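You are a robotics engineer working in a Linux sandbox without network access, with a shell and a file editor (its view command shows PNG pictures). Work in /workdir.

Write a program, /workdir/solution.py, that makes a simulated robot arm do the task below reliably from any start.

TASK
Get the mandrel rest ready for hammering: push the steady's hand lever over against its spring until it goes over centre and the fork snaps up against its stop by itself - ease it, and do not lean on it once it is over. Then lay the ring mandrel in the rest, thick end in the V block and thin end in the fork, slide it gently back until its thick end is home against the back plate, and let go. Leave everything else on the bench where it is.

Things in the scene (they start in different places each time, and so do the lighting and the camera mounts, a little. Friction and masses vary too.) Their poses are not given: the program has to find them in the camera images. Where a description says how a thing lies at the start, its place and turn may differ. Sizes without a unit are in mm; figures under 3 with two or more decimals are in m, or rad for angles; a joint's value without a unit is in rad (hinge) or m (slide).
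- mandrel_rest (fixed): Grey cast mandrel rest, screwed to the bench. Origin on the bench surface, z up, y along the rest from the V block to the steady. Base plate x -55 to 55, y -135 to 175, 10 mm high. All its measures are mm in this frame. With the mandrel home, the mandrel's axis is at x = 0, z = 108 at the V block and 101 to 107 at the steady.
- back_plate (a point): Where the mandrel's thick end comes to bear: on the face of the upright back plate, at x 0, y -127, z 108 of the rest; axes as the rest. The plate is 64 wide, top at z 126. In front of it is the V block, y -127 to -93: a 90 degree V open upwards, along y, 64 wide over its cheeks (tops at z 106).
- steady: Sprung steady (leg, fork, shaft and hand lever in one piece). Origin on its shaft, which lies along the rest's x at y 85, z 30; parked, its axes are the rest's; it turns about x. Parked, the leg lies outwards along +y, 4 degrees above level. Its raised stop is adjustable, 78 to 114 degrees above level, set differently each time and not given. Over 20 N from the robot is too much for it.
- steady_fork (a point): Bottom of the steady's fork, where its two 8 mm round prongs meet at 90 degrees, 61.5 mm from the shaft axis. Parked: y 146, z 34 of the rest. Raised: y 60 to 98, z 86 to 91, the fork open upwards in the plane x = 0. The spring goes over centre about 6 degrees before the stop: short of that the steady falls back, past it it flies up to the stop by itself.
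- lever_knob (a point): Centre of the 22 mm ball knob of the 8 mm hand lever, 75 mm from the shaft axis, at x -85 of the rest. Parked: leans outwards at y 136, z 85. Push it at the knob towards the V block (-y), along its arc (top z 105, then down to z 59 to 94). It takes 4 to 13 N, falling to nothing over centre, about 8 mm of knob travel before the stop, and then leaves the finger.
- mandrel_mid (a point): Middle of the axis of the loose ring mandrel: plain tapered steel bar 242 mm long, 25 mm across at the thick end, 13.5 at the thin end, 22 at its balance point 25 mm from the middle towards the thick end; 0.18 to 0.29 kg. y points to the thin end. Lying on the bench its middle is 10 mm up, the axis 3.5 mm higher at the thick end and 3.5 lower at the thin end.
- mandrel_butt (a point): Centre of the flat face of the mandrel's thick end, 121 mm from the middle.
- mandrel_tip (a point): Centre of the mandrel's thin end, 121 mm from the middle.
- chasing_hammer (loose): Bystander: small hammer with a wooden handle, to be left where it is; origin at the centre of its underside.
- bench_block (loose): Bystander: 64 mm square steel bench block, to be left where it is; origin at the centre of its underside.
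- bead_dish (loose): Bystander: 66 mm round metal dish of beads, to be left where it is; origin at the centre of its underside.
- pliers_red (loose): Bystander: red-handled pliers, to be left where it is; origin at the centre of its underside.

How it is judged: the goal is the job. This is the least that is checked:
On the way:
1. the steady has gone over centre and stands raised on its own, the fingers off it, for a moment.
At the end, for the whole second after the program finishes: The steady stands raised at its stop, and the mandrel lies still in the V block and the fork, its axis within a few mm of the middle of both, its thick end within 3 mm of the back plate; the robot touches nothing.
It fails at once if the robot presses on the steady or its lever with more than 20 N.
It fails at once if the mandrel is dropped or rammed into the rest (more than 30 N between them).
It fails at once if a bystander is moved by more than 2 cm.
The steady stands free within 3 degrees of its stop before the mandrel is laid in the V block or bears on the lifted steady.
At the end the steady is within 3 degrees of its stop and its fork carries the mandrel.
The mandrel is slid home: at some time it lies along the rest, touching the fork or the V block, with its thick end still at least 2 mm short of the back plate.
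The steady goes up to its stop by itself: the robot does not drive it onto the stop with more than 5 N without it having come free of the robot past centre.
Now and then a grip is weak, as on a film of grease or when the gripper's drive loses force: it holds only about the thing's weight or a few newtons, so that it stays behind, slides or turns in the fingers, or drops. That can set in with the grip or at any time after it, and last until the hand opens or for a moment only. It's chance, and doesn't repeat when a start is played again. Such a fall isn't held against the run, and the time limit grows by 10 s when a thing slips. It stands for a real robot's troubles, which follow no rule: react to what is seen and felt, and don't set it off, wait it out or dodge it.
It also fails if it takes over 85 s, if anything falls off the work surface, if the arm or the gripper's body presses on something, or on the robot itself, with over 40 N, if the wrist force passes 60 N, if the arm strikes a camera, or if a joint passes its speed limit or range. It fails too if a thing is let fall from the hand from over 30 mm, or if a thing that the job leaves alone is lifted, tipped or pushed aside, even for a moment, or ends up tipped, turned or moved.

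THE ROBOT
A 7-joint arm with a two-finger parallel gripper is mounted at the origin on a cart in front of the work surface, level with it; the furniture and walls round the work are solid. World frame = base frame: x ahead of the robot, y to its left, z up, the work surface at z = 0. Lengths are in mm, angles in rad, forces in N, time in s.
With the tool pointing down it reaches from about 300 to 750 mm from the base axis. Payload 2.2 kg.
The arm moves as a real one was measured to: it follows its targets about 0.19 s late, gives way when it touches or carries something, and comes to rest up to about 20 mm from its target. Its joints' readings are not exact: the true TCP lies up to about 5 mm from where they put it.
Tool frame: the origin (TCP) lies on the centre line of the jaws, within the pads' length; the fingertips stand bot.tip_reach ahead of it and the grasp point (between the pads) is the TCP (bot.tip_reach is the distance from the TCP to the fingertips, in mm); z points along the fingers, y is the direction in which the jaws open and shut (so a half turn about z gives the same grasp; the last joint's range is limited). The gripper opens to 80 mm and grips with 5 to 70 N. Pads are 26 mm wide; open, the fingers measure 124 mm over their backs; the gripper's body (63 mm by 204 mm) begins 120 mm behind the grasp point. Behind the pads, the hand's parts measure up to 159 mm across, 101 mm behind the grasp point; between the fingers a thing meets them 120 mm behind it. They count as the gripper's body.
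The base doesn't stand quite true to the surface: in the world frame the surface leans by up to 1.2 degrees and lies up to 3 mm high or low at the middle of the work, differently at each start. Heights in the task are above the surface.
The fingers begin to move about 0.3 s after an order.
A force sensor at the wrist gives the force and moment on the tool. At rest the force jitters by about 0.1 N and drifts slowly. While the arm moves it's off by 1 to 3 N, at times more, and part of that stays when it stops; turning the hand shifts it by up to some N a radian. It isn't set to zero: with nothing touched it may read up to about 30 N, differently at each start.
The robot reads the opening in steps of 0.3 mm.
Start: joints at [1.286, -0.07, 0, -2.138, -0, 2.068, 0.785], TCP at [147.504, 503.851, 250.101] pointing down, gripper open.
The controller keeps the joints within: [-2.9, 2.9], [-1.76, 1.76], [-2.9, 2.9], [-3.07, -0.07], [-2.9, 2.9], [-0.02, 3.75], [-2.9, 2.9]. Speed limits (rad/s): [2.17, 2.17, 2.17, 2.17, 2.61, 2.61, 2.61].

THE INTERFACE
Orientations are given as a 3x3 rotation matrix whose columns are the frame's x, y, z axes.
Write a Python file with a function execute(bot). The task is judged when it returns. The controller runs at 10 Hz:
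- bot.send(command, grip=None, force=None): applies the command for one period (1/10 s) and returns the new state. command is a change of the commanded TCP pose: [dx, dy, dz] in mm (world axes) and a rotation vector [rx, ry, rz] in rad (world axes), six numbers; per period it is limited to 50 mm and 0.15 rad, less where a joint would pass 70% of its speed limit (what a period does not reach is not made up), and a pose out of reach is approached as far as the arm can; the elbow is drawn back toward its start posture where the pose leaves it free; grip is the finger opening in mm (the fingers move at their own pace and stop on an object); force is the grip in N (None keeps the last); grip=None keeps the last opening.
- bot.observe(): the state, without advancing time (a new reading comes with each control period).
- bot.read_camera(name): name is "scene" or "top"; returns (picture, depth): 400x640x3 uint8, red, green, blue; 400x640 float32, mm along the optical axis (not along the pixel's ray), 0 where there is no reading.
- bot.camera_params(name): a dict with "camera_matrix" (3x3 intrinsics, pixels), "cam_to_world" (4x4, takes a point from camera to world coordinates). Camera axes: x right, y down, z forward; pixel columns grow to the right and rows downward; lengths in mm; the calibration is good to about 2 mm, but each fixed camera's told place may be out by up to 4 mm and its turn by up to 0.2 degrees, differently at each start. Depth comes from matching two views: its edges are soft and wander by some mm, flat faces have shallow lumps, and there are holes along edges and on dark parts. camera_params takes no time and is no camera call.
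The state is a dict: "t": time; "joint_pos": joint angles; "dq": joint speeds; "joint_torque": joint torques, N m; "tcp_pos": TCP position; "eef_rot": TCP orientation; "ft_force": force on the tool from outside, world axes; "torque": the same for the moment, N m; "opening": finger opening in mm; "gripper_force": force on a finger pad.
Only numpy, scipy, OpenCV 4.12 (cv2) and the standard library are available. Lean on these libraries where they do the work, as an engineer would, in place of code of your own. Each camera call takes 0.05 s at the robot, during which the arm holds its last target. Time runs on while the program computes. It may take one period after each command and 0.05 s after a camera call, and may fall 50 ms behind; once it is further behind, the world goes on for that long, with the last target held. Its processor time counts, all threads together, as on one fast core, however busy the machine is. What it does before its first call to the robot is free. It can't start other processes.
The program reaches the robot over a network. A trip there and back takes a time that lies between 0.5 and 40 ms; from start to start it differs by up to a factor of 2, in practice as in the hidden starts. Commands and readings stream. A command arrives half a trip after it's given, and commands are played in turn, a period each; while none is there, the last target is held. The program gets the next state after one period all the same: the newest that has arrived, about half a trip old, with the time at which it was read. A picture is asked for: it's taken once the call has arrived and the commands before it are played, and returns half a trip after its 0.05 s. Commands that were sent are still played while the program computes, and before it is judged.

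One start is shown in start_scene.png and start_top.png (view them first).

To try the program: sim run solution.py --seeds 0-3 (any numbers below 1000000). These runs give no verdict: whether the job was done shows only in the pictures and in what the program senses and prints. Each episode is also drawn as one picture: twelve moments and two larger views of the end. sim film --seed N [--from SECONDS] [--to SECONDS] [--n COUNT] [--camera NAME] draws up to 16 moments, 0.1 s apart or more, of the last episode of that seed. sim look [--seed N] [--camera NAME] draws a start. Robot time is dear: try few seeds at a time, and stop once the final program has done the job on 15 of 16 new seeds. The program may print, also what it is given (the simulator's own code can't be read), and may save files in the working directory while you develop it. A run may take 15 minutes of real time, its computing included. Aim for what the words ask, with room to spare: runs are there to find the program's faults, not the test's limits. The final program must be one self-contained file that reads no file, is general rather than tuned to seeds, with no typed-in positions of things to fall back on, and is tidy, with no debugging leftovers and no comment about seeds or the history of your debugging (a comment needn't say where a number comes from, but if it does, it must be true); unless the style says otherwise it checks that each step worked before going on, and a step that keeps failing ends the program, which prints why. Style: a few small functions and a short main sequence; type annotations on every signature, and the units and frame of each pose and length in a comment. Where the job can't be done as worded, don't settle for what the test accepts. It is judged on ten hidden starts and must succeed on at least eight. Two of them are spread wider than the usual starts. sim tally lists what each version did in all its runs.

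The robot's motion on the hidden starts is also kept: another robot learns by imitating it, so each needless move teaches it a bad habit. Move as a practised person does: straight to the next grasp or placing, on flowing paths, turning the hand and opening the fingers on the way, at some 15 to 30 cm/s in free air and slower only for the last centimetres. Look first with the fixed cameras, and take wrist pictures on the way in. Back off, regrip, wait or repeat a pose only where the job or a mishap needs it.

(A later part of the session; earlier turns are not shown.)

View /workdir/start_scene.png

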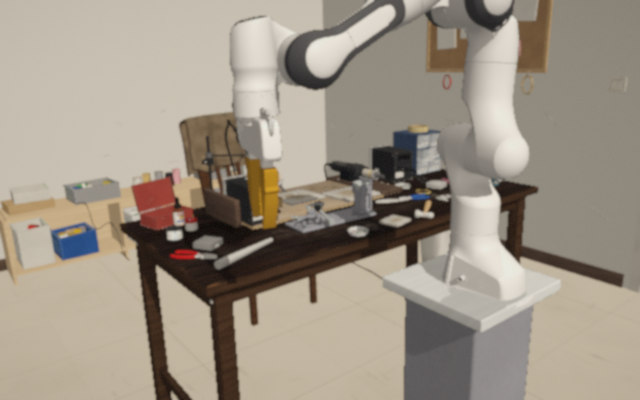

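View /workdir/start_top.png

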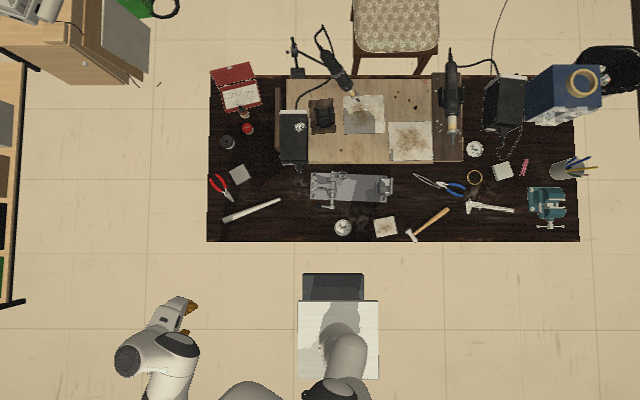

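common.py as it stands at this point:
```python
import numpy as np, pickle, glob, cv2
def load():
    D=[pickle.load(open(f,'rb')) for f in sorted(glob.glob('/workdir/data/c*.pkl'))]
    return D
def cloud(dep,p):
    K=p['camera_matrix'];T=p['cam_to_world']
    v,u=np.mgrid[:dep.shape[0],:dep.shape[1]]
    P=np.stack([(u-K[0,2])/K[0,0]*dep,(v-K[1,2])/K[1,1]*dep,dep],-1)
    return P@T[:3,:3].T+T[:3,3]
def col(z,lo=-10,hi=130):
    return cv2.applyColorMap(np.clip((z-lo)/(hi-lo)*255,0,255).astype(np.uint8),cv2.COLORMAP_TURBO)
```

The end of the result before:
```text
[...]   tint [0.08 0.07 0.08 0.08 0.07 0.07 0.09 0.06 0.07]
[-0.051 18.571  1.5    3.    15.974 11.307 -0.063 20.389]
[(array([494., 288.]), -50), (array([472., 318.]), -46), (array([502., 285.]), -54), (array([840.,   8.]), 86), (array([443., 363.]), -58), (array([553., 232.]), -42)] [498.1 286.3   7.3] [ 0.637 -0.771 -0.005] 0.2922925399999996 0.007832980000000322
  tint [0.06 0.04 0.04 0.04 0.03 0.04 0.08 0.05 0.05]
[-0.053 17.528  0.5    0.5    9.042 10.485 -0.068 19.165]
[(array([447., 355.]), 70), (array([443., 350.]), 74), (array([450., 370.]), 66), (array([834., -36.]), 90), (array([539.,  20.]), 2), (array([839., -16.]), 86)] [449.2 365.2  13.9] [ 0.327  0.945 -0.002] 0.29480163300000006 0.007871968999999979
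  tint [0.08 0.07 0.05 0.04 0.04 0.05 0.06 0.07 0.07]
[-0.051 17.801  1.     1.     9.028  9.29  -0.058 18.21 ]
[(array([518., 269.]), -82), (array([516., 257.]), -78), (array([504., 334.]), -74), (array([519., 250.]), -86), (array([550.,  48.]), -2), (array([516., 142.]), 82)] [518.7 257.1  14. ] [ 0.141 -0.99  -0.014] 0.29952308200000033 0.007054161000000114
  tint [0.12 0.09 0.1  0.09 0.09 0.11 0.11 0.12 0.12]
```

```bash
cd /workdir; cat > e1.py <<'E'
import numpy as np, pickle, time
from scipy.spatial.transform import Rotation as Ro
def execute(bot):
    log=[];pics=[]
    s=bot.observe(); P=[np.array([147.504,503.851,250.101]),Ro.from_matrix(s['eef_rot'])]
    def step(p,R,**k):
        s=bot.send([*(p-P[0]),*(R*P[1].inv()).as_rotvec()],**k);P[:]=[p,R];log.append((p,R.as_matrix(),s));return s
    def move(p,R,T,hold=8,**k):
        p0,R0=P;rv=(R*R0.inv()).as_rotvec();n=int(T*10)
        for i in range(1,n+1):
            u=i/n;u=u*u*(3-2*u);step(p0+(np.array(p)-p0)*u,Ro.from_rotvec(rv*u)*R0,**k)
        for i in range(hold): step(*P)
    def snap(): pics.append({c:bot.read_camera(c) for c in('top','scene')}|{'s':bot.observe()})
    down=lambda yaw:Ro.from_euler('z',yaw,degrees=True)*Ro.from_euler('x',180,degrees=True)
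    move(P[0],down(35),1,grip=0);snap()
    move(P[0],down(125),1.5);snap()
    move([500,230,100],down(90),2.2);snap()
    for d in ([10,0,0],[-10,0,0],[0,10,0],[0,-10,0]):
        move(P[0]+d,P[1],1,hold=4)
    move([500,230,45],P[1],1)
    f0=log[-1][2]['ft_force']
    for i in range(60):
        s=step(P[0]-[0,0,1.0],P[1])
        if s['ft_force'][2]-f0[2]>12:break
    for i in range(5):step(*P)
    move([500,230,200],P[1],1.2,grip=45)
    for y in (30,-30,-80): move(P[0],down(y),1,hold=0)
    move([590,-100,140],down(-90),1.8);snap()
    pickle.dump((log,pics,{c:bot.camera_params(c) for c in('top','scene')}),open('/workdir/data/e1.pkl','wb'))
E
sim run e1.py --seeds 0; cat > v3.py <<'E'
from common import *
from scipy.spatial.transform import Rotation as Ro
np.set_printoptions(suppress=True,precision=1,linewidth=200,floatmode='fixed')
log,pics,cp=pickle.load(open('data/e1.pkl','rb'))
for p,R,s in log: print('%.2f'%s['t'],p,s['tcp_pos']-p,np.degrees(Ro.from_matrix(s['eef_rot']@R.T).as_rotvec()),s['ft_force'],s['torque']*100,round(s['opening'],1))
cv2.imwrite('a.png',np.vstack([np.hstack([cv2.resize(p['scene'][0][80:260,200:330,::-1],None,fx=4,fy=4,interpolation=2) for p in pics[:2]]+[cv2.resize(pics[2]['scene'][0][80:260,200:330,::-1],None,fx=4,fy=4,interpolation=2)]),np.hstack([cv2.resize(pics[3]['top'][0][100:280,250:445,::-1],None,fx=4,fy=4,interpolation=2),cv2.resize(pics[3]['scene'][0][80:260,250:445,::-1],None,fx=4,fy=4,interpolation=2)])]))
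E
python3 v3.py
```

View /workdir/a.png

```text
seed 0: ran (28.17 s)
  peaks (forces smoothed over 0.04 s; joint_speed as a share of its limit): {'wrist_N': 13.86, 'joint_speed': 0.57}
seed 0 drawn, picture: /workdir/pics/film_9_0.png
1 run
0.10 [147.5 503.9 250.1] [-0.1 -0.5 -3.6] [-0.0  0.0  1.1] [ 2.6  4.8 -8.1] [ 12.1 -14.7  -5.7] 80.5
0.20 [147.5 503.9 250.1] [-0.1 -0.5 -3.6] [-0.0  0.0  4.0] [ 2.3  4.9 -8.3] [ 11.9 -13.9  -3.4] 80.5
0.30 [147.5 503.9 250.1] [ 0.0 -0.5 -3.6] [-0.1  0.0  7.3] [ 2.4  4.6 -8.0] [ 12.9 -15.3  -3.0] 80.5
0.40 [147.5 503.9 250.1] [ 0.1 -0.5 -3.6] [-0.1  0.1  9.9] [ 2.8  4.7 -7.8] [ 12.0 -17.1  -2.7] 75.0
0.50 [147.5 503.9 250.1] [ 0.1 -0.5 -3.6] [-0.2  0.1 11.6] [ 3.7  4.5 -8.1] [ 11.9 -19.1  -3.7] 65.7
0.60 [147.5 503.9 250.1] [ 0.0 -0.5 -3.6] [-0.2  0.1 12.3] [ 4.1  4.2 -8.3] [ 10.4 -21.3  -5.6] 55.7
0.70 [147.5 503.9 250.1] [ 0.1 -0.5 -3.6] [-0.3  0.1 12.2] [ 4.6  3.9 -8.3] [ 10.3 -20.7  -6.1] 45.7
0.80 [147.5 503.9 250.1] [ 0.0 -0.5 -3.6] [-0.3  0.1 11.1] [ 5.7  3.7 -8.6] [  7.8 -23.4  -7.3] 35.6
0.90 [147.5 503.9 250.1] [ 0.1 -0.5 -3.6] [-0.4  0.1  9.0] [ 6.3  2.8 -8.5] [  5.6 -24.1  -9.1] 25.6
1.00 [147.5 503.9 250.1] [ 0.0 -0.5 -3.6] [-0.4  0.1  6.1] [ 7.1  2.7 -8.6] [  4.9 -22.9  -9.2] 15.6
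1.10 [147.5 503.9 250.1] [ 0.1 -0.5 -3.6] [-0.4  0.1  3.4] [ 7.3  2.3 -8.4] [  5.4 -25.7  -8.6] 5.8
1.20 [147.5 503.9 250.1] [ 0.1 -0.5 -3.6] [-0.4  0.1  2.0] [ 7.7  2.5 -8.4] [  5.0 -27.6  -7.4] 0.8
1.30 [147.5 503.9 250.1] [ 0.1 -0.5 -3.6] [-0.4  0.1  1.5] [ 7.4  1.9 -8.1] [  3.3 -26.2  -7.3] 0.5
1.40 [147.5 503.9 250.1] [ 0.1 -0.5 -3.6] [-0.4  0.1  1.3] [ 7.5  2.2 -8.3] [  7.3 -24.7  -6.4] 0.5
1.50 [147.5 503.9 250.1] [ 0.0 -0.5 -3.6] [-0.4  0.1  1.2] [ 7.5  2.2 -8.2] [  4.4 -26.0  -5.9] 0.5
1.60 [147.5 503.9 250.1] [ 0.0 -0.5 -3.6] [-0.4  0.1  1.2] [ 7.5  2.2 -8.3] [  5.4 -25.6  -8.9] 0.5
1.70 [147.5 503.9 250.1] [ 0.1 -0.5 -3.6] [-0.4  0.1  1.2] [ 7.6  2.1 -8.3] [  5.8 -27.2  -8.5] 0.5
1.80 [147.5 503.9 250.1] [ 0.1 -0.5 -3.6] [-0.4  0.1  1.2] [ 7.7  2.1 -8.3] [  5.1 -25.7  -7.5] 0.5
2.02 [147.5 503.9 250.1] [ 0.1 -0.5 -3.6] [-0.4  0.1  0.0] [ 7.6  2.2 -8.2] [  5.1 -27.1  -8.3] 0.5
2.12 [147.5 503.9 250.1] [ 0.1 -0.5 -3.6] [-0.4  0.1 -3.2] [ 7.6  2.2 -8.3] [  4.2 -27.6  -7.5] 0.5
2.22 [147.5 503.9 250.1] [ 0.1 -0.5 -3.6] [-0.4  0.1 -7.6] [ 7.0  2.0 -8.3] [  5.4 -24.9  -8.9] 0.5
2.32 [147.5 503.9 250.1] [ 0.1 -0.5 -3.6] [ -0.4   0.1 -11.3] [ 7.1  2.8 -7.8] [  3.8 -26.4  -9.7] 0.5
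2.42 [147.5 503.9 250.1] [ 0.0 -0.5 -3.6] [ -0.4   0.1 -14.3] [ 6.8  3.0 -8.3] [  6.6 -24.1  -7.6] 0.5
2.52 [147.5 503.9 250.1] [ 0.1 -0.5 -3.6] [ -0.4   0.1 -16.5] [ 5.6  3.3 -8.3] [  7.7 -23.7  -8.9] 0.5
2.62 [147.5 503.9 250.1] [ 0.1 -0.5 -3.6] [ -0.4   0.1 -18.0] [ 4.9  4.1 -8.4] [ 11.4 -22.6  -7.2] 0.5
2.72 [147.5 503.9 250.1] [ 0.1 -0.5 -3.6] [ -0.4   0.0 -18.9] [ 3.9  5.5 -9.0] [ 11.6 -16.8  -6.4] 0.5
2.82 [147.5 503.9 250.1] [ 0.3 -0.6 -3.6] [ -0.4   0.1 -19.4] [ 2.6  5.2 -8.1] [ 12.4 -14.3  -5.8] 0.5
2.92 [147.5 503.9 250.1] [ 0.6 -0.7 -3.6] [ -0.4   0.1 -19.2] [ 1.8  5.2 -8.4] [ 13.9 -14.3  -6.4] 0.5
3.02 [147.5 503.9 250.1] [ 0.9 -0.8 -3.6] [ -0.4   0.1 -18.3] [-0.5  3.9 -7.5] [ 13.3 -10.9  -3.4] 0.5
3.12 [147.5 503.9 250.1] [ 1.0 -0.8 -3.6] [ -0.4   0.1 -16.6] [-1.2  4.9 -8.4] [13.4 -9.0 -5.5] 0.5
3.22 [147.5 503.9 250.1] [ 1.1 -0.9 -3.6] [ -0.4   0.1 -14.3] [-2.7  3.9 -7.6] [13.9 -4.7 -2.5] 0.5
3.32 [147.5 503.9 250.1] [ 1.2 -0.9 -3.6] [ -0.4   0.1 -11.3] [-3.1  3.3 -8.1] [13.7 -1.3 -3.9] 0.5
3.42 [147.5 503.9 250.1] [ 1.2 -0.9 -3.6] [-0.4  0.2 -7.6] [-4.7  3.5 -7.9] [12.5 -0.7 -2.9] 0.5
3.52 [147.5 503.9 250.1] [ 1.1 -0.8 -3.6] [-0.4  0.2 -4.5] [-4.4  3.6 -8.3] [13.2  2.3 -3.9] 0.5
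3.62 [147.5 503.9 250.1] [ 1.1 -0.8 -3.6] [-0.4  0.2 -3.0] [-4.9  3.0 -8.5] [11.4  2.8 -3.3] 0.5
3.72 [147.5 503.9 250.1] [ 1.0 -0.8 -3.7] [-0.4  0.2 -2.4] [-4.8  3.2 -8.2] [11.0  1.5 -3.2] 0.5
3.82 [147.5 503.9 250.1] [ 1.0 -0.8 -3.6] [-0.4  0.2 -2.2] [-4.6  3.1 -8.2] [ 9.9  2.5 -5.4] 0.5
3.92 [147.5 503.9 250.1] [ 1.0 -0.8 -3.6] [-0.4  0.2 -2.1] [-4.8  3.1 -8.3] [10.9  1.6 -5.1] 0.5
4.02 [147.5 503.9 250.1] [ 1.0 -0.8 -3.6] [-0.4  0.2 -2.0] [-5.0  3.2 -8.1] [11.0  1.4 -4.0] 0.5
4.12 [147.5 503.9 250.1] [ 1.0 -0.8 -3.6] [-0.4  0.2 -2.0] [-4.9  3.0 -8.0] [10.6  2.6 -3.4] 0.5
4.22 [147.5 503.9 250.1] [ 1.0 -0.8 -3.6] [-0.4  0.2 -2.0] [-4.8  3.2 -8.0] [10.6  2.1 -4.1] 0.5
4.43 [149.6 502.2 249.2] [-1.1  0.8 -2.7] [-0.4  0.2 -1.8] [-4.9  3.2 -8.1] [ 9.7  1.9 -3.1] 0.5
4.53 [155.7 497.5 246.6] [-7.1  5.5 -0.2] [-0.4  0.2 -1.2] [-5.1  3.4 -8.1] [12.6  3.5 -4.0] 0.5
4.63 [165.4 490.0 242.5] [-15.5  11.9   3.1] [-0.4  0.2 -0.4] [-5.3  3.7 -7.8] [17.4  9.5 -3.6] 0.5
4.73 [178.2 480.0 237.0] [-23.6  18.6   5.8] [-0.6  0.3  0.3] [-5.3  3.3 -7.3] [16.3 11.5 -3.9] 0.5
4.83 [193.9 467.8 230.4] [-29.9  25.2   7.2] [-0.8  0.4  0.9] [-5.4  3.7 -8.0] [19.9 10.9 -4.8] 0.5
4.93 [211.9 453.9 222.7] [-34.1  30.9   7.9] [-0.9  0.6  1.3] [-4.6  4.6 -7.6] [21.7  5.6 -4.4] 0.5
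5.03 [231.9 438.3 214.2] [-36.8  35.1   8.4] [-0.9  0.7  1.7] [-4.2  3.8 -8.3] [19.4  2.2 -4.2] 0.5
5.13 [253.4 421.6 205.0] [-39.0  38.1   9.3] [-0.9  0.9  2.0] [-5.5  3.8 -9.2] [20.0  0.8 -4.6] 0.5
5.23 [276.2 403.9 195.3] [-41.0  40.0  10.5] [-0.8  1.1  2.2] [-3.7  3.4 -8.2] [17.6 -0.8 -4.3] 0.5
5.33 [299.8 385.5 185.3] [-42.6  40.9  11.7] [-0.7  1.2  2.4] [-3.5  4.2 -8.2] [15.7 -0.7 -5.6] 0.5
5.43 [323.8 366.9 175.1] [-43.9  40.6  13.0] [-0.5  1.2  2.5] [-3.3  4.4 -8.2] [13.8 -3.9 -4.4] 0.5
5.53 [347.7 348.3 164.8] [-45.4  39.1  15.2] [-0.2  1.2  2.5] [-2.6  4.3 -7.3] [12.0 -5.7 -4.1] 0.5
5.63 [371.3 330.0 154.8] [-46.3  37.0  17.5] [0.0 1.1 2.5] [-3.6  5.1 -7.7] [10.6 -5.2 -3.3] 0.5
5.73 [394.1 312.3 145.1] [-46.1  34.5  18.8] [0.1 0.9 2.5] [-1.4  4.1 -6.6] [ 8.9 -4.3 -5.2] 0.5
5.83 [415.6 295.5 135.9] [-44.7  31.3  18.7] [0.0 0.6 2.4] [-0.9  4.2 -7.9] [ 12.6 -10.6  -4.5] 0.5
5.93 [435.6 280.0 127.4] [-43.7  26.7  16.6] [-0.2  0.3  2.3] [-0.1  5.1 -7.0] [  7.8 -10.9  -4.7] 0.5
6.03 [453.7 266.0 119.7] [-43.1  22.3  13.9] [-0.2  0.3  2.1] [-0.7  4.6 -7.9] [ 7.1 -6.8 -4.7] 0.5
6.13 [469.3 253.9 113.1] [-40.9  18.5  11.9] [-0.2  0.3  1.7] [-1.4  4.4 -8.1] [ 6.8 -8.8 -3.7] 0.5
6.23 [482.1 243.9 107.6] [-36.9  14.8  10.0] [-0.2  0.3  1.2] [-1.0  4.4 -7.9] [  7.1 -12.3  -5.7] 0.5
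6.33 [491.8 236.4 103.5] [-31.5  10.8   7.7] [-0.2  0.3  0.7] [-0.6  4.2 -7.4] [  6.8 -13.1  -6.1] 0.5
6.43 [497.9 231.6 100.9] [-24.8   5.8   4.8] [-0.3  0.3  0.0] [-0.0  4.7 -8.6] [  8.1 -14.7  -5.7] 0.5
6.53 [500.0 230.0 100.0] [-16.9  -0.4   1.1] [-0.5  0.4 -0.7] [-0.2  4.1 -8.1] [  5.8 -16.0  -6.3] 0.5
6.63 [500.0 230.0 100.0] [-10.1  -5.7  -2.0] [-0.7  0.4 -1.3] [ 0.6  4.6 -8.3] [  5.0 -18.5  -5.3] 0.5
6.73 [500.0 230.0 100.0] [-6.9 -7.5 -3.7] [-0.8  0.4 -1.6] [ 0.6  4.6 -8.2] [  7.5 -15.1  -5.8] 0.5
6.83 [500.0 230.0 100.0] [-6.2 -6.6 -4.2] [-0.7  0.4 -1.6] [ 0.3  5.0 -8.2] [ 12.6 -10.9  -5.5] 0.5
6.93 [500.0 230.0 100.0] [-6.4 -5.0 -4.1] [-0.6  0.4 -1.5] [ 0.1  5.2 -7.7] [13.3 -9.1 -5.4] 0.5
7.03 [500.0 230.0 100.0] [-6.6 -3.9 -4.2] [-0.5  0.5 -1.4] [ 0.2  4.8 -8.1] [13.3 -9.4 -4.6] 0.5
7.13 [500.0 230.0 100.0] [-6.7 -3.4 -4.3] [-0.4  0.5 -1.4] [-0.0  5.2 -7.9] [12.9 -8.0 -5.9] 0.5
7.23 [500.0 230.0 100.0] [-6.7 -3.2 -4.4] [-0.3  0.6 -1.4] [ 0.3  5.3 -8.0] [13.1 -9.2 -5.6] 0.5
7.33 [500.0 230.0 100.0] [-6.7 -3.1 -4.6] [-0.2  0.6 -1.4] [ 0.3  5.0 -8.2] [  9.5 -12.4  -5.5] 0.5
7.55 [500.3 230.0 100.0] [-7.1 -2.7 -4.8] [-0.1  0.7 -1.5] [ 0.5  5.0 -8.0] [  8.4 -11.7  -6.1] 0.5
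7.65 [501.0 230.0 100.0] [-7.8 -2.5 -4.8] [-0.0  0.7 -1.5] [ 0.4  4.9 -8.1] [  9.1 -10.5  -5.5] 0.5
7.75 [502.2 230.0 100.0] [-8.8 -2.1 -4.7] [ 0.1  0.8 -1.5] [ 0.3  5.2 -8.2] [ 10.9 -10.7  -3.2] 0.5
7.85 [503.5 230.0 100.0] [-9.7 -1.8 -4.4] [ 0.2  0.7 -1.5] [ 0.5  5.1 -7.9] [  9.0 -11.6  -6.5] 0.5
7.95 [505.0 230.0 100.0] [-10.3  -1.6  -3.9] [ 0.3  0.7 -1.6] [ 0.1  5.1 -7.9] [ 7.1 -9.6 -5.6] 0.5
8.05 [506.5 230.0 100.0] [-10.6  -1.4  -3.5] [ 0.4  0.7 -1.6] [ 0.3  5.3 -8.1] [  7.8 -10.1  -4.2] 0.5
8.15 [507.8 230.0 100.0] [-10.6  -1.2  -3.2] [ 0.5  0.6 -1.7] [ 0.0  5.0 -7.8] [ 8.6 -8.2 -5.1] 0.5
8.25 [509.0 230.0 100.0] [-10.2  -1.0  -3.3] [ 0.5  0.6 -1.8] [ 0.1  4.7 -7.7] [  6.0 -10.0  -4.9] 0.5
8.35 [509.7 230.0 100.0] [-9.5 -0.7 -3.4] [ 0.6  0.6 -1.8] [-0.0  4.6 -7.5] [  7.3 -10.7  -4.1] 0.5
8.45 [510.0 230.0 100.0] [-8.5 -0.5 -3.7] [ 0.6  0.5 -1.8] [ 0.0  5.1 -7.6] [  7.7 -10.2  -6.0] 0.5
8.55 [510.0 230.0 100.0] [-7.6 -0.4 -3.9] [ 0.6  0.5 -1.8] [ 0.3  5.1 -7.9] [ 8.3 -9.3 -7.0] 0.5
8.65 [510.0 230.0 100.0] [-7.1 -0.4 -4.0] [ 0.6  0.5 -1.8] [ 0.2  4.8 -8.0] [  6.6 -10.4  -4.2] 0.5
8.75 [510.0 230.0 100.0] [-6.9 -0.3 -4.1] [ 0.7  0.5 -1.7] [ 0.3  5.1 -7.9] [  6.9 -10.3  -4.7] 0.5
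8.85 [510.0 230.0 100.0] [-6.9 -0.3 -4.1] [ 0.7  0.5 -1.7] [ 0.1  5.1 -7.9] [ 6.7 -9.5 -3.2] 0.5
8.95 [509.7 230.0 100.0] [-6.6 -0.3 -4.2] [ 0.7  0.5 -1.6] [-0.1  5.0 -7.9] [ 7.2 -9.5 -4.5] 0.5
9.05 [509.0 230.0 100.0] [-5.8 -0.3 -4.2] [ 0.7  0.5 -1.5] [-0.0  4.8 -7.9] [  5.5 -10.7  -5.2] 0.5
9.15 [507.8 230.0 100.0] [-4.8 -0.3 -4.3] [ 0.7  0.6 -1.5] [ 0.1  4.9 -7.8] [ 7.0 -9.8 -5.9] 0.5
9.25 [506.5 230.0 100.0] [-3.6 -0.1 -4.4] [ 0.7  0.6 -1.4] [ 0.1  4.9 -7.7] [ 7.9 -9.6 -4.3] 0.5
9.35 [505.0 230.0 100.0] [-2.3  0.2 -4.5] [ 0.7  0.6 -1.3] [ 0.4  5.0 -7.8] [ 5.1 -9.2 -5.3] 0.5
9.45 [503.5 230.0 100.0] [-1.0  0.7 -4.5] [ 0.7  0.6 -1.2] [ 0.1  5.0 -7.8] [ 6.6 -9.4 -4.8] 0.5
9.55 [502.2 230.0 100.0] [ 0.1  1.2 -4.6] [ 0.7  0.6 -1.1] [ 0.2  4.9 -8.0] [ 7.6 -9.2 -5.2] 0.5
9.65 [501.0 230.0 100.0] [ 0.9  1.6 -4.7] [ 0.7  0.6 -1.0] [ 0.2  4.6 -7.7] [  5.2 -10.8  -3.8] 0.5
9.75 [500.3 230.0 100.0] [ 1.4  2.1 -4.8] [ 0.7  0.6 -0.9] [ 0.1  4.6 -7.9] [ 6.1 -9.4 -5.2] 0.5
9.85 [500.0 230.0 100.0] [ 1.5  2.4 -4.8] [ 0.7  0.6 -0.8] [ 0.3  4.9 -7.6] [  6.8 -11.0  -5.0] 0.5
9.95 [500.0 230.0 100.0] [ 1.2  2.5 -5.0] [ 0.7  0.7 -0.8] [ 0.1  4.8 -7.6] [  3.7 -11.9  -5.6] 0.5
10.05 [500.0 230.0 100.0] [ 1.0  2.5 -5.2] [ 0.7  0.7 -0.7] [-0.1  4.9 -7.7] [ 7.2 -9.2 -5.4] 0.5
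10.15 [500.0 230.0 100.0] [ 1.0  2.5 -5.2] [ 0.7  0.7 -0.7] [ 0.2  5.0 -7.7] [ 6.3 -9.7 -5.2] 0.5
10.25 [500.0 230.0 100.0] [ 1.0  2.4 -5.3] [ 0.7  0.7 -0.7] [-0.0  4.9 -7.6] [  7.1 -10.8  -3.8] 0.5
10.35 [500.0 230.3 100.0] [ 1.0  2.1 -5.3] [ 0.7  0.7 -0.6] [ 0.2  4.8 -7.7] [  4.9 -11.4  -3.3] 0.5
10.45 [500.0 231.0 100.0] [ 0.9  1.4 -5.4] [ 0.7  0.7 -0.6] [ 0.1  5.0 -7.8] [  6.3 -10.8  -5.0] 0.5
10.55 [500.0 232.2 100.0] [ 0.8  0.5 -5.4] [ 0.7  0.7 -0.6] [ 0.2  5.0 -7.7] [  4.8 -10.5  -4.6] 0.5
10.65 [500.0 233.5 100.0] [ 0.5 -0.3 -5.4] [ 0.7  0.7 -0.5] [ 0.3  4.7 -7.5] [  6.8 -11.3  -4.0] 0.5
10.75 [500.0 235.0 100.0] [ 0.1 -0.8 -5.4] [ 0.7  0.8 -0.4] [-0.1  4.8 -7.5] [  6.1 -11.6  -4.1] 0.5
10.85 [500.0 236.5 100.0] [-0.5 -1.2 -5.5] [ 0.8  0.8 -0.2] [-0.1  4.9 -7.8] [  8.3 -10.3  -4.3] 0.5
10.95 [500.0 237.8 100.0] [-1.1 -1.3 -5.5] [ 0.8  0.8 -0.2] [ 0.3  4.9 -8.1] [  7.5 -10.3  -6.4] 0.5
11.05 [500.0 239.0 100.0] [-1.7 -1.2 -5.5] [ 0.8  0.8 -0.1] [ 0.4  5.0 -7.9] [  7.7 -13.1  -5.3] 0.5
11.15 [500.0 239.7 100.0] [-2.3 -0.8 -5.6] [ 0.8  0.8 -0.1] [-0.2  4.9 -8.1] [  8.1 -10.4  -4.0] 0.5
11.25 [500.0 240.0 100.0] [-2.7 -0.1 -5.6] [ 0.8  0.8 -0.1] [-0.1  5.0 -8.0] [ 8.4 -9.7 -5.4] 0.5
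11.35 [500.0 240.0 100.0] [-3.0  0.5 -5.6] [ 0.8  0.8 -0.1] [-0.3  5.0 -8.0] [  7.0 -10.1  -3.7] 0.5
11.45 [500.0 240.0 100.0] [-3.1  0.7 -5.6] [ 0.8  0.8 -0.1] [-0.2  5.0 -8.1] [  7.6 -10.5  -6.0] 0.5
11.55 [500.0 240.0 100.0] [-3.1  0.6 -5.6] [ 0.8  0.8 -0.1] [-0.0  5.1 -7.9] [  7.7 -11.6  -4.5] 0.5
11.65 [500.0 240.0 100.0] [-3.1  0.5 -5.7] [ 0.8  0.8 -0.1] [-0.1  5.1 -7.8] [  7.5 -11.0  -6.4] 0.5
11.75 [500.0 239.7 100.0] [-3.0  0.7 -5.7] [ 0.8  0.8 -0.1] [ 0.0  4.9 -7.9] [  6.3 -10.4  -4.2] 0.5
11.85 [500.0 239.0 100.0] [-3.0  1.4 -5.7] [ 0.8  0.8 -0.1] [-0.1  5.0 -7.9] [  7.0 -11.8  -4.8] 0.5
11.95 [500.0 237.8 100.0] [-2.9  2.3 -5.7] [ 0.8  0.8 -0.1] [ 0.3  5.0 -8.1] [  7.5 -10.4  -4.0] 0.5
12.05 [500.0 236.5 100.0] [-2.6  3.1 -5.7] [ 0.8  0.8 -0.1] [-0.0  5.1 -8.2] [  6.8 -11.3  -5.3] 0.5
12.15 [500.0 235.0 100.0] [-2.2  3.7 -5.7] [ 0.8  0.8 -0.2] [ 0.4  5.0 -7.9] [  5.6 -12.5  -5.3] 0.5
12.25 [500.0 233.5 100.0] [-1.7  4.0 -5.7] [ 0.7  0.8 -0.3] [-0.0  5.5 -7.8] [  9.5 -10.8  -5.7] 0.5
12.35 [500.0 232.2 100.0] [-1.1  4.1 -5.7] [ 0.7  0.8 -0.4] [ 0.1  5.4 -7.7] [ 7.6 -7.8 -4.0] 0.5
12.45 [500.0 231.0 100.0] [-0.5  4.0 -5.7] [ 0.7  0.8 -0.5] [-0.2  5.2 -7.7] [  6.6 -11.1  -3.9] 0.5
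12.55 [500.0 230.3 100.0] [ 0.0  3.6 -5.7] [ 0.7  0.8 -0.6] [ 0.2  5.3 -7.6] [  6.5 -11.3  -5.3] 0.5
12.65 [500.0 230.0 100.0] [ 0.4  3.1 -5.7] [ 0.7  0.8 -0.7] [ 0.2  5.2 -7.8] [  8.0 -11.6  -5.5] 0.5
12.75 [500.0 230.0 100.0] [ 0.7  2.5 -5.7] [ 0.7  0.8 -0.7] [ 0.0  5.2 -7.7] [  6.7 -10.1  -5.1] 0.5
12.85 [500.0 230.0 100.0] [ 0.8  2.3 -5.8] [ 0.7  0.8 -0.8] [ 0.2  5.3 -7.8] [  7.9 -10.9  -6.3] 0.5
12.95 [500.0 230.0 100.0] [ 0.7  2.3 -5.8] [ 0.7  0.8 -0.7] [ 0.2  5.2 -7.8] [  6.1 -12.5  -5.6] 0.5
13.05 [500.0 230.0 100.0] [ 0.7  2.4 -5.8] [ 0.7  0.8 -0.7] [ 0.3  5.1 -7.8] [  6.8 -10.2  -4.6] 0.5
13.15 [500.0 230.0  98.5] [ 0.7  2.5 -4.2] [ 0.7  0.8 -0.7] [ 0.4  5.2 -7.8] [  6.5 -10.8  -4.4] 0.5
13.25 [500.0 230.0  94.3] [ 0.6  2.4 -0.1] [ 0.7  0.8 -0.7] [ 0.3  5.2 -7.7] [  7.8 -11.9  -6.8] 0.5
13.35 [500.0 230.0  88.1] [-0.1  2.1  5.4] [ 0.7  0.9 -0.7] [ 0.3  5.1 -7.4] [  8.3 -10.3  -3.5] 0.5
13.45 [500.0 230.0  80.6] [-1.2  1.5 10.8] [ 0.6  0.9 -0.7] [-0.2  5.6 -6.9] [ 8.3 -9.2 -5.7] 0.5
13.55 [500.0 230.0  72.5] [-1.8  1.1 14.4] [ 0.6  0.9 -0.7] [ 0.0  5.4 -7.4] [  7.2 -11.7  -7.3] 0.5
13.65 [500.0 230.0  64.4] [-2.3  0.7 15.5] [ 0.6  0.9 -0.7] [-0.3  5.0 -7.9] [  6.2 -10.0  -6.0] 0.5
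13.75 [500.0 230.0  56.9] [-2.5  0.3 14.5] [ 0.5  0.9 -0.7] [ 0.1  5.3 -7.5] [  7.9 -11.1  -4.6] 0.5
13.85 [500.0 230.0  50.7] [-2.7  0.1 11.9] [ 0.4  0.9 -0.7] [-0.3  5.2 -7.4] [ 8.3 -9.8 -5.8] 0.5
13.95 [500.0 230.0  46.5] [-2.7 -0.1  8.0] [ 0.4  0.9 -0.7] [-0.7  5.0 -7.7] [  9.0 -10.1  -4.2] 0.5
14.05 [500.0 230.0  45.0] [-2.7 -0.3  2.9] [ 0.3  0.9 -0.7] [-0.1  5.4 -8.1] [  8.8 -12.5  -5.4] 0.5
14.15 [500.0 230.0  45.0] [-2.8 -0.4 -1.7] [ 0.3  1.0 -0.7] [ 0.1  5.6 -8.3] [  9.7 -11.2  -6.0] 0.5
14.25 [500.0 230.0  45.0] [-2.9 -0.4 -3.9] [ 0.3  1.0 -0.7] [ 0.1  5.1 -8.1] [  9.4 -11.9  -4.2] 0.5
14.35 [500.0 230.0  45.0] [-2.8 -0.3 -4.1] [ 0.3  1.0 -0.7] [ 0.1  5.1 -7.7] [ 10.0 -12.0  -4.3] 0.5
14.45 [500.0 230.0  45.0] [-2.7 -0.2 -4.1] [ 0.3  1.0 -0.7] [ 0.0  5.0 -7.9] [  7.6 -12.6  -5.0] 0.5
14.55 [500.0 230.0  45.0] [-2.7 -0.2 -4.1] [ 0.3  1.0 -0.7] [ 0.0  5.0 -7.8] [  8.3 -10.6  -6.0] 0.5
14.65 [500.0 230.0  45.0] [-2.7 -0.1 -4.1] [ 0.3  1.0 -0.7] [ 0.0  4.9 -7.9] [  8.2 -12.1  -4.9] 0.5
14.75 [500.0 230.0  45.0] [-2.7 -0.1 -4.1] [ 0.3  1.0 -0.7] [-0.0  4.9 -7.8] [  8.6 -11.3  -4.9] 0.5
14.85 [500.0 230.0  45.0] [-2.7 -0.1 -4.1] [ 0.3  1.0 -0.7] [ 0.1  4.9 -7.8] [  7.7 -10.4  -4.8] 0.5
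14.95 [500.0 230.0  44.0] [-2.7 -0.0 -3.1] [ 0.3  1.0 -0.7] [ 0.1  4.9 -8.0] [  7.6 -10.4  -6.7] 0.5
15.05 [500.0 230.0  43.0] [-2.7 -0.0 -2.1] [ 0.4  1.0 -0.7] [ 0.1  4.9 -7.7] [  8.1 -10.4  -4.3] 0.5
15.15 [500.0 230.0  42.0] [-2.6  0.0 -1.1] [ 0.4  1.0 -0.7] [-0.2  5.0 -7.8] [  8.8 -11.1  -4.6] 0.5
15.25 [500.0 230.0  41.0] [-2.5  0.1 -0.3] [ 0.4  0.9 -0.7] [ 0.1  5.0 -7.6] [ 8.6 -9.8 -5.1] 0.5
15.35 [500.0 230.0  40.0] [-2.4  0.1  0.0] [ 0.4  0.9 -0.7] [ 0.1  4.8 -7.9] [  7.3 -11.2  -5.3] 0.5
15.45 [500.0 230.0  39.0] [-2.4  0.1  0.0] [ 0.4  0.9 -0.7] [ 0.2  5.2 -7.8] [ 7.9 -9.9 -4.7] 0.5
15.55 [500.0 230.0  38.0] [-2.4  0.0 -0.1] [ 0.4  0.9 -0.7] [-0.0  4.6 -8.1] [  9.1 -10.5  -5.1] 0.5
15.65 [500.0 230.0  37.0] [-2.5 -0.0 -0.3] [ 0.4  0.9 -0.7] [ 0.6  4.8 -8.0] [  9.3 -11.9  -5.9] 0.5
15.75 [500.0 230.0  36.0] [-2.4 -0.0 -0.3] [ 0.4  0.9 -0.7] [ 0.6  5.1 -7.9] [  9.8 -12.6  -5.3] 0.5
15.85 [500.0 230.0  35.0] [-2.5 -0.1 -0.4] [ 0.4  0.9 -0.7] [-0.0  5.1 -7.8] [  8.1 -10.9  -5.3] 0.5
15.95 [500.0 230.0  34.0] [-2.5 -0.1 -0.3] [ 0.3  0.9 -0.7] [ 0.1  5.4 -7.9] [  9.9 -11.2  -5.7] 0.5
16.05 [500.0 230.0  33.0] [-2.5 -0.1 -0.3] [ 0.3  0.9 -0.7] [ 0.1  5.0 -7.8] [ 10.1 -10.5  -4.7] 0.5
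16.15 [500.0 230.0  32.0] [-2.5 -0.1 -0.3] [ 0.3  0.9 -0.7] [ 0.2  5.1 -8.1] [  9.8 -10.9  -6.1] 0.5
16.25 [500.0 230.0  31.0] [-2.5 -0.1 -0.3] [ 0.3  0.9 -0.7] [ 0.2  4.9 -7.6] [  9.2 -11.0  -5.7] 0.5
16.35 [500.0 230.0  30.0] [-2.5 -0.2 -0.3] [ 0.3  0.9 -0.7] [-0.1  4.9 -7.7] [  7.9 -11.9  -3.0] 0.5
16.45 [500.0 230.0  29.0] [-2.5 -0.2 -0.3] [ 0.3  0.9 -0.7] [ 0.0  5.0 -7.9] [ 10.5 -12.3  -5.9] 0.5
16.55 [500.0 230.0  28.0] [-2.5 -0.2 -0.3] [ 0.3  0.9 -0.7] [ 0.2  5.3 -7.9] [ 10.4 -12.3  -5.4] 0.5
16.65 [500.0 230.0  27.0] [-2.5 -0.3 -0.3] [ 0.3  0.9 -0.7] [ 0.1  5.2 -7.9] [  9.4 -10.7  -5.3] 0.5
16.75 [500.0 230.0  26.0] [-2.5 -0.3 -0.3] [ 0.3  0.9 -0.7] [-0.1  5.3 -7.9] [ 10.2 -12.3  -6.9] 0.5
16.85 [500.0 230.0  25.0] [-2.5 -0.3 -0.3] [ 0.3  0.9 -0.7] [ 0.2  5.1 -7.7] [11.2 -9.8 -4.2] 0.5
16.95 [500.0 230.0  24.0] [-2.5 -0.3  0.3] [ 0.3  0.9 -0.7] [-0.6  4.4 -5.0] [-3.7 16.2 -5.1] 0.5
17.05 [500.0 230.0  23.0] [-2.5 -0.3  1.3] [ 0.3  0.9 -0.7] [-0.6  4.4 -4.9] [-1.2 18.3 -3.6] 0.5
17.15 [500.0 230.0  22.0] [-2.5 -0.3  2.3] [ 0.3  0.9 -0.7] [-0.7  4.5 -4.9] [-1.6 16.7 -5.0] 0.5
17.25 [500.0 230.0  21.0] [-2.5 -0.3  3.3] [ 0.3  0.9 -0.7] [-0.9  4.6 -4.5] [-1.9 21.9 -4.1] 0.5
17.35 [500.0 230.0  20.0] [-2.5 -0.3  4.2] [ 0.3  0.9 -0.7] [-0.9  4.4 -4.0] [-4.5 28.2 -4.7] 0.5
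17.45 [500.0 230.0  19.0] [-2.5 -0.3  5.2] [ 0.3  0.9 -0.7] [-1.2  4.2 -3.3] [-8.4 35.1 -4.4] 0.5
17.55 [500.0 230.0  18.0] [-2.5 -0.3  6.1] [ 0.3  0.9 -0.7] [-1.4  4.1 -2.9] [-10.8  43.0  -2.4] 0.5
17.65 [500.0 230.0  17.0] [-2.4 -0.3  7.1] [ 0.3  0.9 -0.7] [-1.7  4.0 -2.3] [-13.4  49.0  -3.4] 0.5
17.75 [500.0 230.0  16.0] [-2.4 -0.3  8.0] [ 0.3  0.9 -0.7] [-1.9  4.0 -1.6] [-16.4  54.9  -3.6] 0.5
17.85 [500.0 230.0  15.0] [-2.4 -0.3  9.0] [ 0.3  0.9 -0.7] [-2.1  4.1 -1.1] [-17.6  61.0  -3.7] 0.5
17.95 [500.0 230.0  14.0] [-2.4 -0.3 10.0] [ 0.3  0.9 -0.7] [-2.2  4.0 -0.2] [-19.9  67.2  -4.6] 0.5
18.05 [500.0 230.0  13.0] [-2.4 -0.2 10.9] [ 0.4  0.9 -0.7] [-2.3  3.9  0.5] [-20.5  73.7  -2.6] 0.5
18.15 [500.0 230.0  12.0] [-2.4 -0.2 11.9] [ 0.4  0.8 -0.7] [-2.5  3.8  1.2] [-23.4  79.4  -2.9] 0.5
18.25 [500.0 230.0  11.0] [-2.4 -0.3 12.8] [ 0.4  0.8 -0.7] [-2.8  3.6  1.9] [-25.3  86.8  -1.1] 0.5
18.35 [500.0 230.0  10.0] [-2.4 -0.3 13.8] [ 0.4  0.8 -0.7] [-2.9  3.5  2.5] [-28.9  91.7  -2.6] 0.5
18.45 [500.0 230.0   9.0] [-2.4 -0.3 14.7] [ 0.4  0.8 -0.6] [-3.2  3.4  3.2] [-30.5 100.8  -4.2] 0.5
18.55 [500.0 230.0   8.0] [-2.4 -0.2 15.7] [ 0.4  0.8 -0.6] [-3.2  3.4  4.0] [-32.6 106.3  -2.0] 0.5
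18.65 [500.0 230.0   7.0] [-2.4 -0.2 16.6] [ 0.4  0.8 -0.6] [-3.5  3.4  4.5] [-33.7 110.5  -2.8] 0.5
18.75 [500.0 230.0   7.0] [-2.4 -0.3 16.6] [ 0.4  0.8 -0.6] [-3.7  3.3  5.2] [-36.0 119.5  -2.7] 0.5
18.85 [500.0 230.0   7.0] [-2.4 -0.2 16.6] [ 0.4  0.8 -0.6] [-3.7  3.2  5.4] [-35.6 119.4  -3.6] 0.5
18.95 [500.0 230.0   7.0] [-2.4 -0.2 16.6] [ 0.4  0.8 -0.6] [-3.7  3.3  5.4] [-36.3 120.1  -1.7] 0.5
19.05 [500.0 230.0   7.0] [-2.4 -0.2 16.6] [ 0.4  0.8 -0.6] [-3.6  3.2  5.4] [-36.6 120.2  -1.0] 0.5
19.15 [500.0 230.0   7.0] [-2.4 -0.2 16.6] [ 0.4  0.8 -0.6] [-3.6  3.2  5.4] [-36.7 120.5  -3.1] 0.5
19.25 [500.0 230.0  10.8] [-2.4 -0.2 12.8] [ 0.4  0.8 -0.6] [-3.7  3.3  5.4] [-37.8 120.6  -2.0] 0.5
19.35 [500.0 230.0  21.3] [-2.4 -0.2  2.3] [ 0.4  0.8 -0.6] [-3.7  3.3  5.4] [-38.0 120.0  -3.4] 0.5
19.45 [500.0 230.0  37.2] [ -2.3  -0.2 -13.2] [ 0.4  0.7 -0.6] [-4.0  3.2  1.0] [-45.6 123.5  -2.4] 0.5
19.55 [500.0 230.0  57.0] [ -1.7   0.0 -32.2] [ 0.4  0.6 -0.6] [ 0.2  5.1 -8.4] [  8.1 -12.1  -4.7] 5.8
19.65 [500.0 230.0  79.6] [  0.1   1.0 -50.7] [ 0.6  0.3 -0.6] [ 0.0  5.5 -9.0] [  8.3 -11.0  -5.3] 15.3
19.75 [500.0 230.0 103.5] [  2.0   2.3 -62.7] [ 0.7  0.1 -0.5] [-0.6  4.7 -9.3] [ 5.9 -6.4 -3.0] 25.3
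19.85 [500.0 230.0 127.4] [  3.7   3.9 -66.1] [ 0.9  0.1 -0.5] [-0.4  4.4 -9.6] [  7.5 -10.3  -5.9] 35.4
19.95 [500.0 230.0 150.0] [  5.1   5.3 -62.8] [ 1.1  0.1 -0.4] [-0.0  4.2 -7.9] [ 8.2 -9.7 -5.3] 43.3
20.05 [500.0 230.0 169.8] [  5.5   6.0 -55.4] [ 1.3 -0.0 -0.3] [ 0.0  4.4 -8.4] [  7.6 -10.2  -4.4] 44.9
20.15 [500.0 230.0 185.7] [  5.0   6.1 -46.0] [ 1.4 -0.1 -0.3] [ 0.3  4.2 -6.7] [ 5.8 -9.0 -4.5] 44.9
20.25 [500.0 230.0 196.2] [  4.0   5.9 -35.3] [ 1.6 -0.1 -0.2] [-0.2  5.0 -7.2] [ 5.1 -8.4 -3.0] 44.9
20.35 [500.0 230.0 200.0] [  3.2   5.6 -22.8] [ 1.6 -0.2 -0.2] [-0.4  4.9 -7.0] [ 3.0 -5.9 -2.6] 44.9
20.45 [500.0 230.0 200.0] [  2.6   5.3 -12.6] [ 1.7 -0.2 -0.2] [-0.3  5.4 -7.0] [ 5.3 -6.7 -5.2] 44.9
20.55 [500.0 230.0 200.0] [ 2.2  5.1 -8.5] [ 1.7 -0.2 -0.1] [ 0.1  4.9 -7.2] [ 3.7 -7.3 -2.7] 44.9
20.65 [500.0 230.0 200.0] [ 1.8  4.8 -8.3] [ 1.7 -0.2 -0.1] [ 0.1  5.0 -7.7] [ 2.1 -5.2 -7.3] 44.9
20.75 [500.0 230.0 200.0] [ 1.6  4.7 -8.4] [ 1.6 -0.1 -0.1] [ 0.2  5.2 -7.8] [ 1.7 -7.6 -4.6] 44.9
20.85 [500.0 230.0 200.0] [ 1.5  4.7 -8.4] [ 1.6 -0.1 -0.1] [ 0.1  5.1 -7.6] [ 2.5 -6.7 -5.1] 44.9
20.95 [500.0 230.0 200.0] [ 1.5  4.6 -8.4] [ 1.6 -0.1 -0.1] [ 0.1  5.3 -7.7] [ 2.5 -8.5 -6.1] 44.9
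21.05 [500.0 230.0 200.0] [ 1.5  4.6 -8.4] [ 1.6 -0.1 -0.1] [ 0.1  5.2 -7.7] [ 3.5 -7.5 -4.2] 44.9
21.15 [500.0 230.0 200.0] [ 1.5  4.6 -8.4] [ 1.6 -0.1 -0.1] [ 0.1  5.2 -7.8] [ 3.1 -6.9 -3.6] 44.9
21.25 [500.0 230.0 200.0] [ 1.5  4.6 -8.4] [ 1.6 -0.1  1.6] [ 0.1  5.2 -7.8] [ 5.7 -8.7 -3.7] 44.9
21.35 [500.0 230.0 200.0] [ 1.5  4.6 -8.4] [ 1.6 -0.2  5.6] [ 0.1  5.1 -7.4] [ 5.7 -6.3 -2.7] 44.9
21.45 [500.0 230.0 200.0] [ 1.5  4.6 -8.4] [ 1.6 -0.3 10.0] [ 0.2  5.2 -7.8] [ 6.6 -7.2 -0.6] 44.9
21.55 [500.0 230.0 200.0] [ 1.5  4.5 -8.4] [ 1.6 -0.3 13.6] [ 0.6  5.6 -7.6] [  4.7 -11.3  -2.3] 44.9
21.65 [500.0 230.0 200.0] [ 1.6  4.4 -8.4] [ 1.6 -0.4 16.1] [ 2.0  5.8 -7.6] [  3.1 -12.6  -4.0] 44.9
21.75 [500.0 230.0 200.0] [ 1.7  4.1 -8.5] [ 1.5 -0.4 17.4] [ 3.5  5.8 -7.7] [  4.8 -15.6  -4.6] 44.9
21.85 [500.0 230.0 200.0] [ 1.8  3.8 -8.5] [ 1.4 -0.4 17.4] [ 5.5  4.3 -6.9] [  0.6 -17.1  -6.5] 44.9
21.95 [500.0 230.0 200.0] [ 1.9  3.6 -8.5] [ 1.3 -0.4 15.8] [ 5.8  4.2 -7.8] [ -0.4 -19.0  -8.4] 44.9
22.05 [500.0 230.0 200.0] [ 2.0  3.3 -8.5] [ 1.3 -0.4 12.8] [ 6.5  3.0 -7.7] [ -2.8 -18.9  -9.8] 44.9
22.15 [500.0 230.0 200.0] [ 2.1  3.1 -8.5] [ 1.2 -0.4  8.2] [ 7.4  2.5 -8.3] [ -4.2 -22.6 -11.0] 44.9
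22.25 [500.0 230.0 200.0] [ 2.2  3.0 -8.5] [ 1.2 -0.3  5.7] [ 7.3  1.8 -7.8] [ -5.3 -21.0  -7.6] 44.9
22.35 [500.0 230.0 200.0] [ 2.2  3.0 -8.5] [ 1.2 -0.4  7.5] [ 8.0  2.0 -8.0] [ -5.1 -23.9  -7.5] 44.9
22.45 [500.0 230.0 200.0] [ 2.2  3.0 -8.5] [ 1.2 -0.4 11.1] [ 8.3  1.5 -7.8] [ -6.1 -27.4  -5.4] 44.9
22.55 [500.0 230.0 200.0] [ 2.2  2.9 -8.5] [ 1.2 -0.4 14.4] [ 8.6  0.4 -8.4] [ -8.4 -26.3  -7.6] 44.9
22.65 [500.0 230.0 200.0] [ 2.3  2.7 -8.5] [ 1.1 -0.5 16.8] [ 8.7 -0.4 -7.7] [-11.8 -26.0  -7.7] 44.9
22.75 [500.0 230.0 200.0] [ 2.4  2.5 -8.5] [ 1.0 -0.5 18.0] [ 9.3 -1.2 -7.6] [-13.1 -28.0 -10.2] 44.9
22.85 [500.0 230.0 200.0] [ 2.5  2.2 -8.5] [ 1.0 -0.5 17.9] [10.3 -2.5 -8.5] [-16.9 -25.1 -11.1] 44.9
22.95 [500.0 230.0 200.0] [ 2.5  2.1 -8.5] [ 0.9 -0.5 16.4] [ 9.2 -3.7 -8.1] [-18.8 -25.3 -11.4] 44.9
23.05 [500.0 230.0 200.0] [ 2.5  2.3 -8.5] [ 0.9 -0.5 13.3] [ 8.9 -5.6 -7.4] [-20.0 -24.1 -15.4] 44.9
23.15 [500.0 230.0 200.0] [ 2.3  2.6 -8.5] [ 0.8 -0.5  8.7] [ 9.3 -5.8 -8.2] [-23.7 -23.9 -14.6] 44.9
23.25 [500.0 230.0 200.0] [ 2.2  2.7 -8.5] [ 0.8 -0.5  6.0] [ 9.2 -6.9 -8.0] [-23.9 -22.7 -12.0] 44.9
23.35 [500.0 230.0 200.0] [ 2.2  2.6 -8.5] [ 0.8 -0.5  7.2] [ 9.3 -7.0 -8.2] [-24.6 -21.3 -11.3] 44.9
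23.45 [500.0 230.0 200.0] [ 2.1  2.6 -8.6] [ 0.8 -0.5 10.0] [ 8.7 -7.5 -8.0] [-24.6 -23.4  -9.5] 44.9
23.55 [500.0 230.0 200.0] [ 1.9  2.6 -8.6] [ 0.8 -0.5 12.8] [ 9.2 -8.0 -8.3] [-27.3 -23.1  -8.7] 44.9
23.65 [500.0 230.0 200.0] [ 1.7  2.5 -8.7] [ 0.8 -0.4 14.7] [ 7.8 -9.1 -8.4] [-28.7 -19.7  -9.1] 44.9
23.75 [500.0 230.0 200.0] [ 1.5  2.3 -8.8] [ 0.7 -0.4 15.6] [ 7.2 -9.4 -8.1] [-30.4 -19.5 -12.4] 44.9
23.85 [500.0 230.0 200.0] [ 1.2  2.2 -8.9] [ 0.7 -0.3 15.4] [  7.2 -10.1  -7.9] [-31.4 -17.5 -11.5] 44.9
23.95 [500.0 230.0 200.0] [ 0.8  2.2 -9.0] [ 0.7 -0.3 14.0] [  6.7 -11.5  -8.6] [-30.8 -13.1 -14.0] 44.9
24.05 [500.0 230.0 200.0] [ 0.5  2.2 -9.1] [ 0.6 -0.2 11.4] [  4.6 -11.2  -8.8] [-32.8 -12.8 -12.8] 44.9
24.15 [500.0 230.0 200.0] [ 0.2  2.1 -9.2] [ 0.6 -0.1  7.5] [  4.2 -11.8  -7.9] [-32.7 -11.7 -13.7] 44.9
24.25 [500.8 227.1 199.5] [-0.7  4.9 -8.7] [ 0.6 -0.1  4.1] [  4.3 -12.0  -8.1] [-32.2 -10.2 -14.0] 44.9
24.35 [503.1 218.7 197.9] [-2.8 12.7 -7.2] [ 0.6 -0.1  2.7] [  3.6 -12.2  -7.9] [-30.2  -8.1 -11.8] 44.9
24.45 [506.7 205.6 195.6] [-5.1 23.0 -4.8] [ 0.6 -0.1  2.3] [  2.6 -12.0  -8.3] [-24.9  -3.0 -11.7] 44.9
24.55 [511.4 188.4 192.4] [-6.8 33.5 -1.6] [ 0.5 -0.1  2.1] [  3.2 -11.5  -7.9] [-22.2  -6.6 -10.5] 44.9
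24.65 [517.0 167.8 188.7] [-8.3 42.3  1.3] [ 0.4 -0.1  1.5] [  2.5 -11.3  -8.0] [-20.8  -6.3 -11.9] 44.9
24.75 [523.3 144.4 184.4] [-10.2  48.3   3.4] [0.1 0.1 0.9] [  2.2 -11.9  -8.5] [-22.9  -7.8 -12.9] 44.9
24.85 [530.2 119.1 179.8] [-12.7  51.8   4.9] [-0.1  0.5  0.7] [  3.1 -11.9  -8.5] [-25.0  -8.1 -10.8] 44.9
24.95 [537.5  92.4 175.0] [-15.0  53.1   6.3] [-0.2  0.8  0.7] [  2.4 -11.9  -8.3] [-27.9  -5.7 -10.2] 44.9
25.05 [545.0  65.0 170.0] [-16.2  53.4   7.5] [-0.4  1.0  0.7] [  2.6 -12.2  -8.3] [-28.8  -9.2 -11.4] 44.9
25.15 [552.5  37.6 165.0] [-16.9  52.7   7.9] [-0.5  1.0  0.7] [  2.1 -13.2  -7.8] [-28.0 -11.9  -9.9] 44.9
25.25 [559.8  10.9 160.2] [-18.3  50.9   7.3] [-0.6  0.9  0.8] [  3.5 -14.0  -7.4] [-28.9 -12.2 -12.8] 44.9
25.35 [566.7 -14.4 155.6] [-20.6  47.8   5.8] [-0.8  0.9  0.8] [  0.8 -13.0  -7.8] [-28.9  -8.5 -10.8] 44.9
25.45 [573.0 -37.8 151.3] [-22.5  43.8   4.6] [-1.1  0.9  0.8] [  1.7 -12.9  -8.5] [-32.7  -8.2 -10.8] 44.9
25.55 [578.6 -58.4 147.6] [-22.9  39.3   4.0] [-1.2  0.9  0.7] [  2.5 -13.4  -8.6] [-31.7  -6.9 -10.5] 44.9
25.65 [583.3 -75.6 144.4] [-22.1  34.0   3.3] [-1.2  0.9  0.6] [  1.8 -13.1  -8.4] [-34.3  -8.1 -10.3] 44.9
25.75 [586.9 -88.7 142.1] [-20.4  27.4   2.2] [-1.1  0.9  0.3] [  1.2 -13.0  -6.9] [-35.4  -9.0 -11.3] 44.9
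25.85 [589.2 -97.1 140.5] [-17.9  19.3   0.4] [-1.2  1.0  0.1] [  1.9 -13.8  -7.8] [-36.1  -7.3 -10.8] 44.9
25.95 [ 590.0 -100.0  140.0] [-14.8   9.5  -1.9] [-1.2  1.0 -0.2] [  2.1 -13.5  -7.6] [-38.2 -10.9  -9.3] 44.9
26.05 [ 590.0 -100.0  140.0] [-11.9   0.9  -4.0] [-1.3  1.0 -0.5] [  1.4 -13.9  -8.0] [-38.3  -9.3 -10.1] 44.9
26.15 [ 590.0 -100.0  140.0] [-10.2  -3.1  -5.2] [-1.4  1.0 -0.6] [  1.8 -13.8  -8.3] [-36.8  -8.2  -9.4] 44.9
26.25 [ 590.0 -100.0  140.0] [-9.1 -3.2 -5.5] [-1.4  1.0 -0.6] [  1.5 -13.2  -8.0] [-30.2  -5.7 -10.3] 44.9
26.35 [ 590.0 -100.0  140.0] [-8.4 -1.7 -5.4] [-1.3  0.9 -0.5] [  1.7 -13.1  -8.1] [-25.7  -7.3  -9.1] 44.9
26.45 [ 590.0 -100.0  140.0] [-7.9 -0.5 -5.3] [-1.2  0.9 -0.4] [  1.6 -13.0  -8.0] [-29.7  -6.6 -11.2] 44.9
26.55 [ 590.0 -100.0  140.0] [-7.7 -0.0 -5.4] [-1.1  0.9 -0.4] [  1.5 -12.9  -8.1] [-28.4  -6.8 -11.0] 44.9
26.65 [ 590.0 -100.0  140.0] [-7.6  0.1 -5.5] [-1.0  0.9 -0.4] [  1.5 -13.0  -8.1] [-31.3  -6.2 -11.1] 44.9
26.75 [ 590.0 -100.0  140.0] [-7.6  0.2 -5.6] [-0.9  0.9 -0.4] [  1.5 -13.2  -8.2] [-30.6  -4.8  -9.6] 44.9
```

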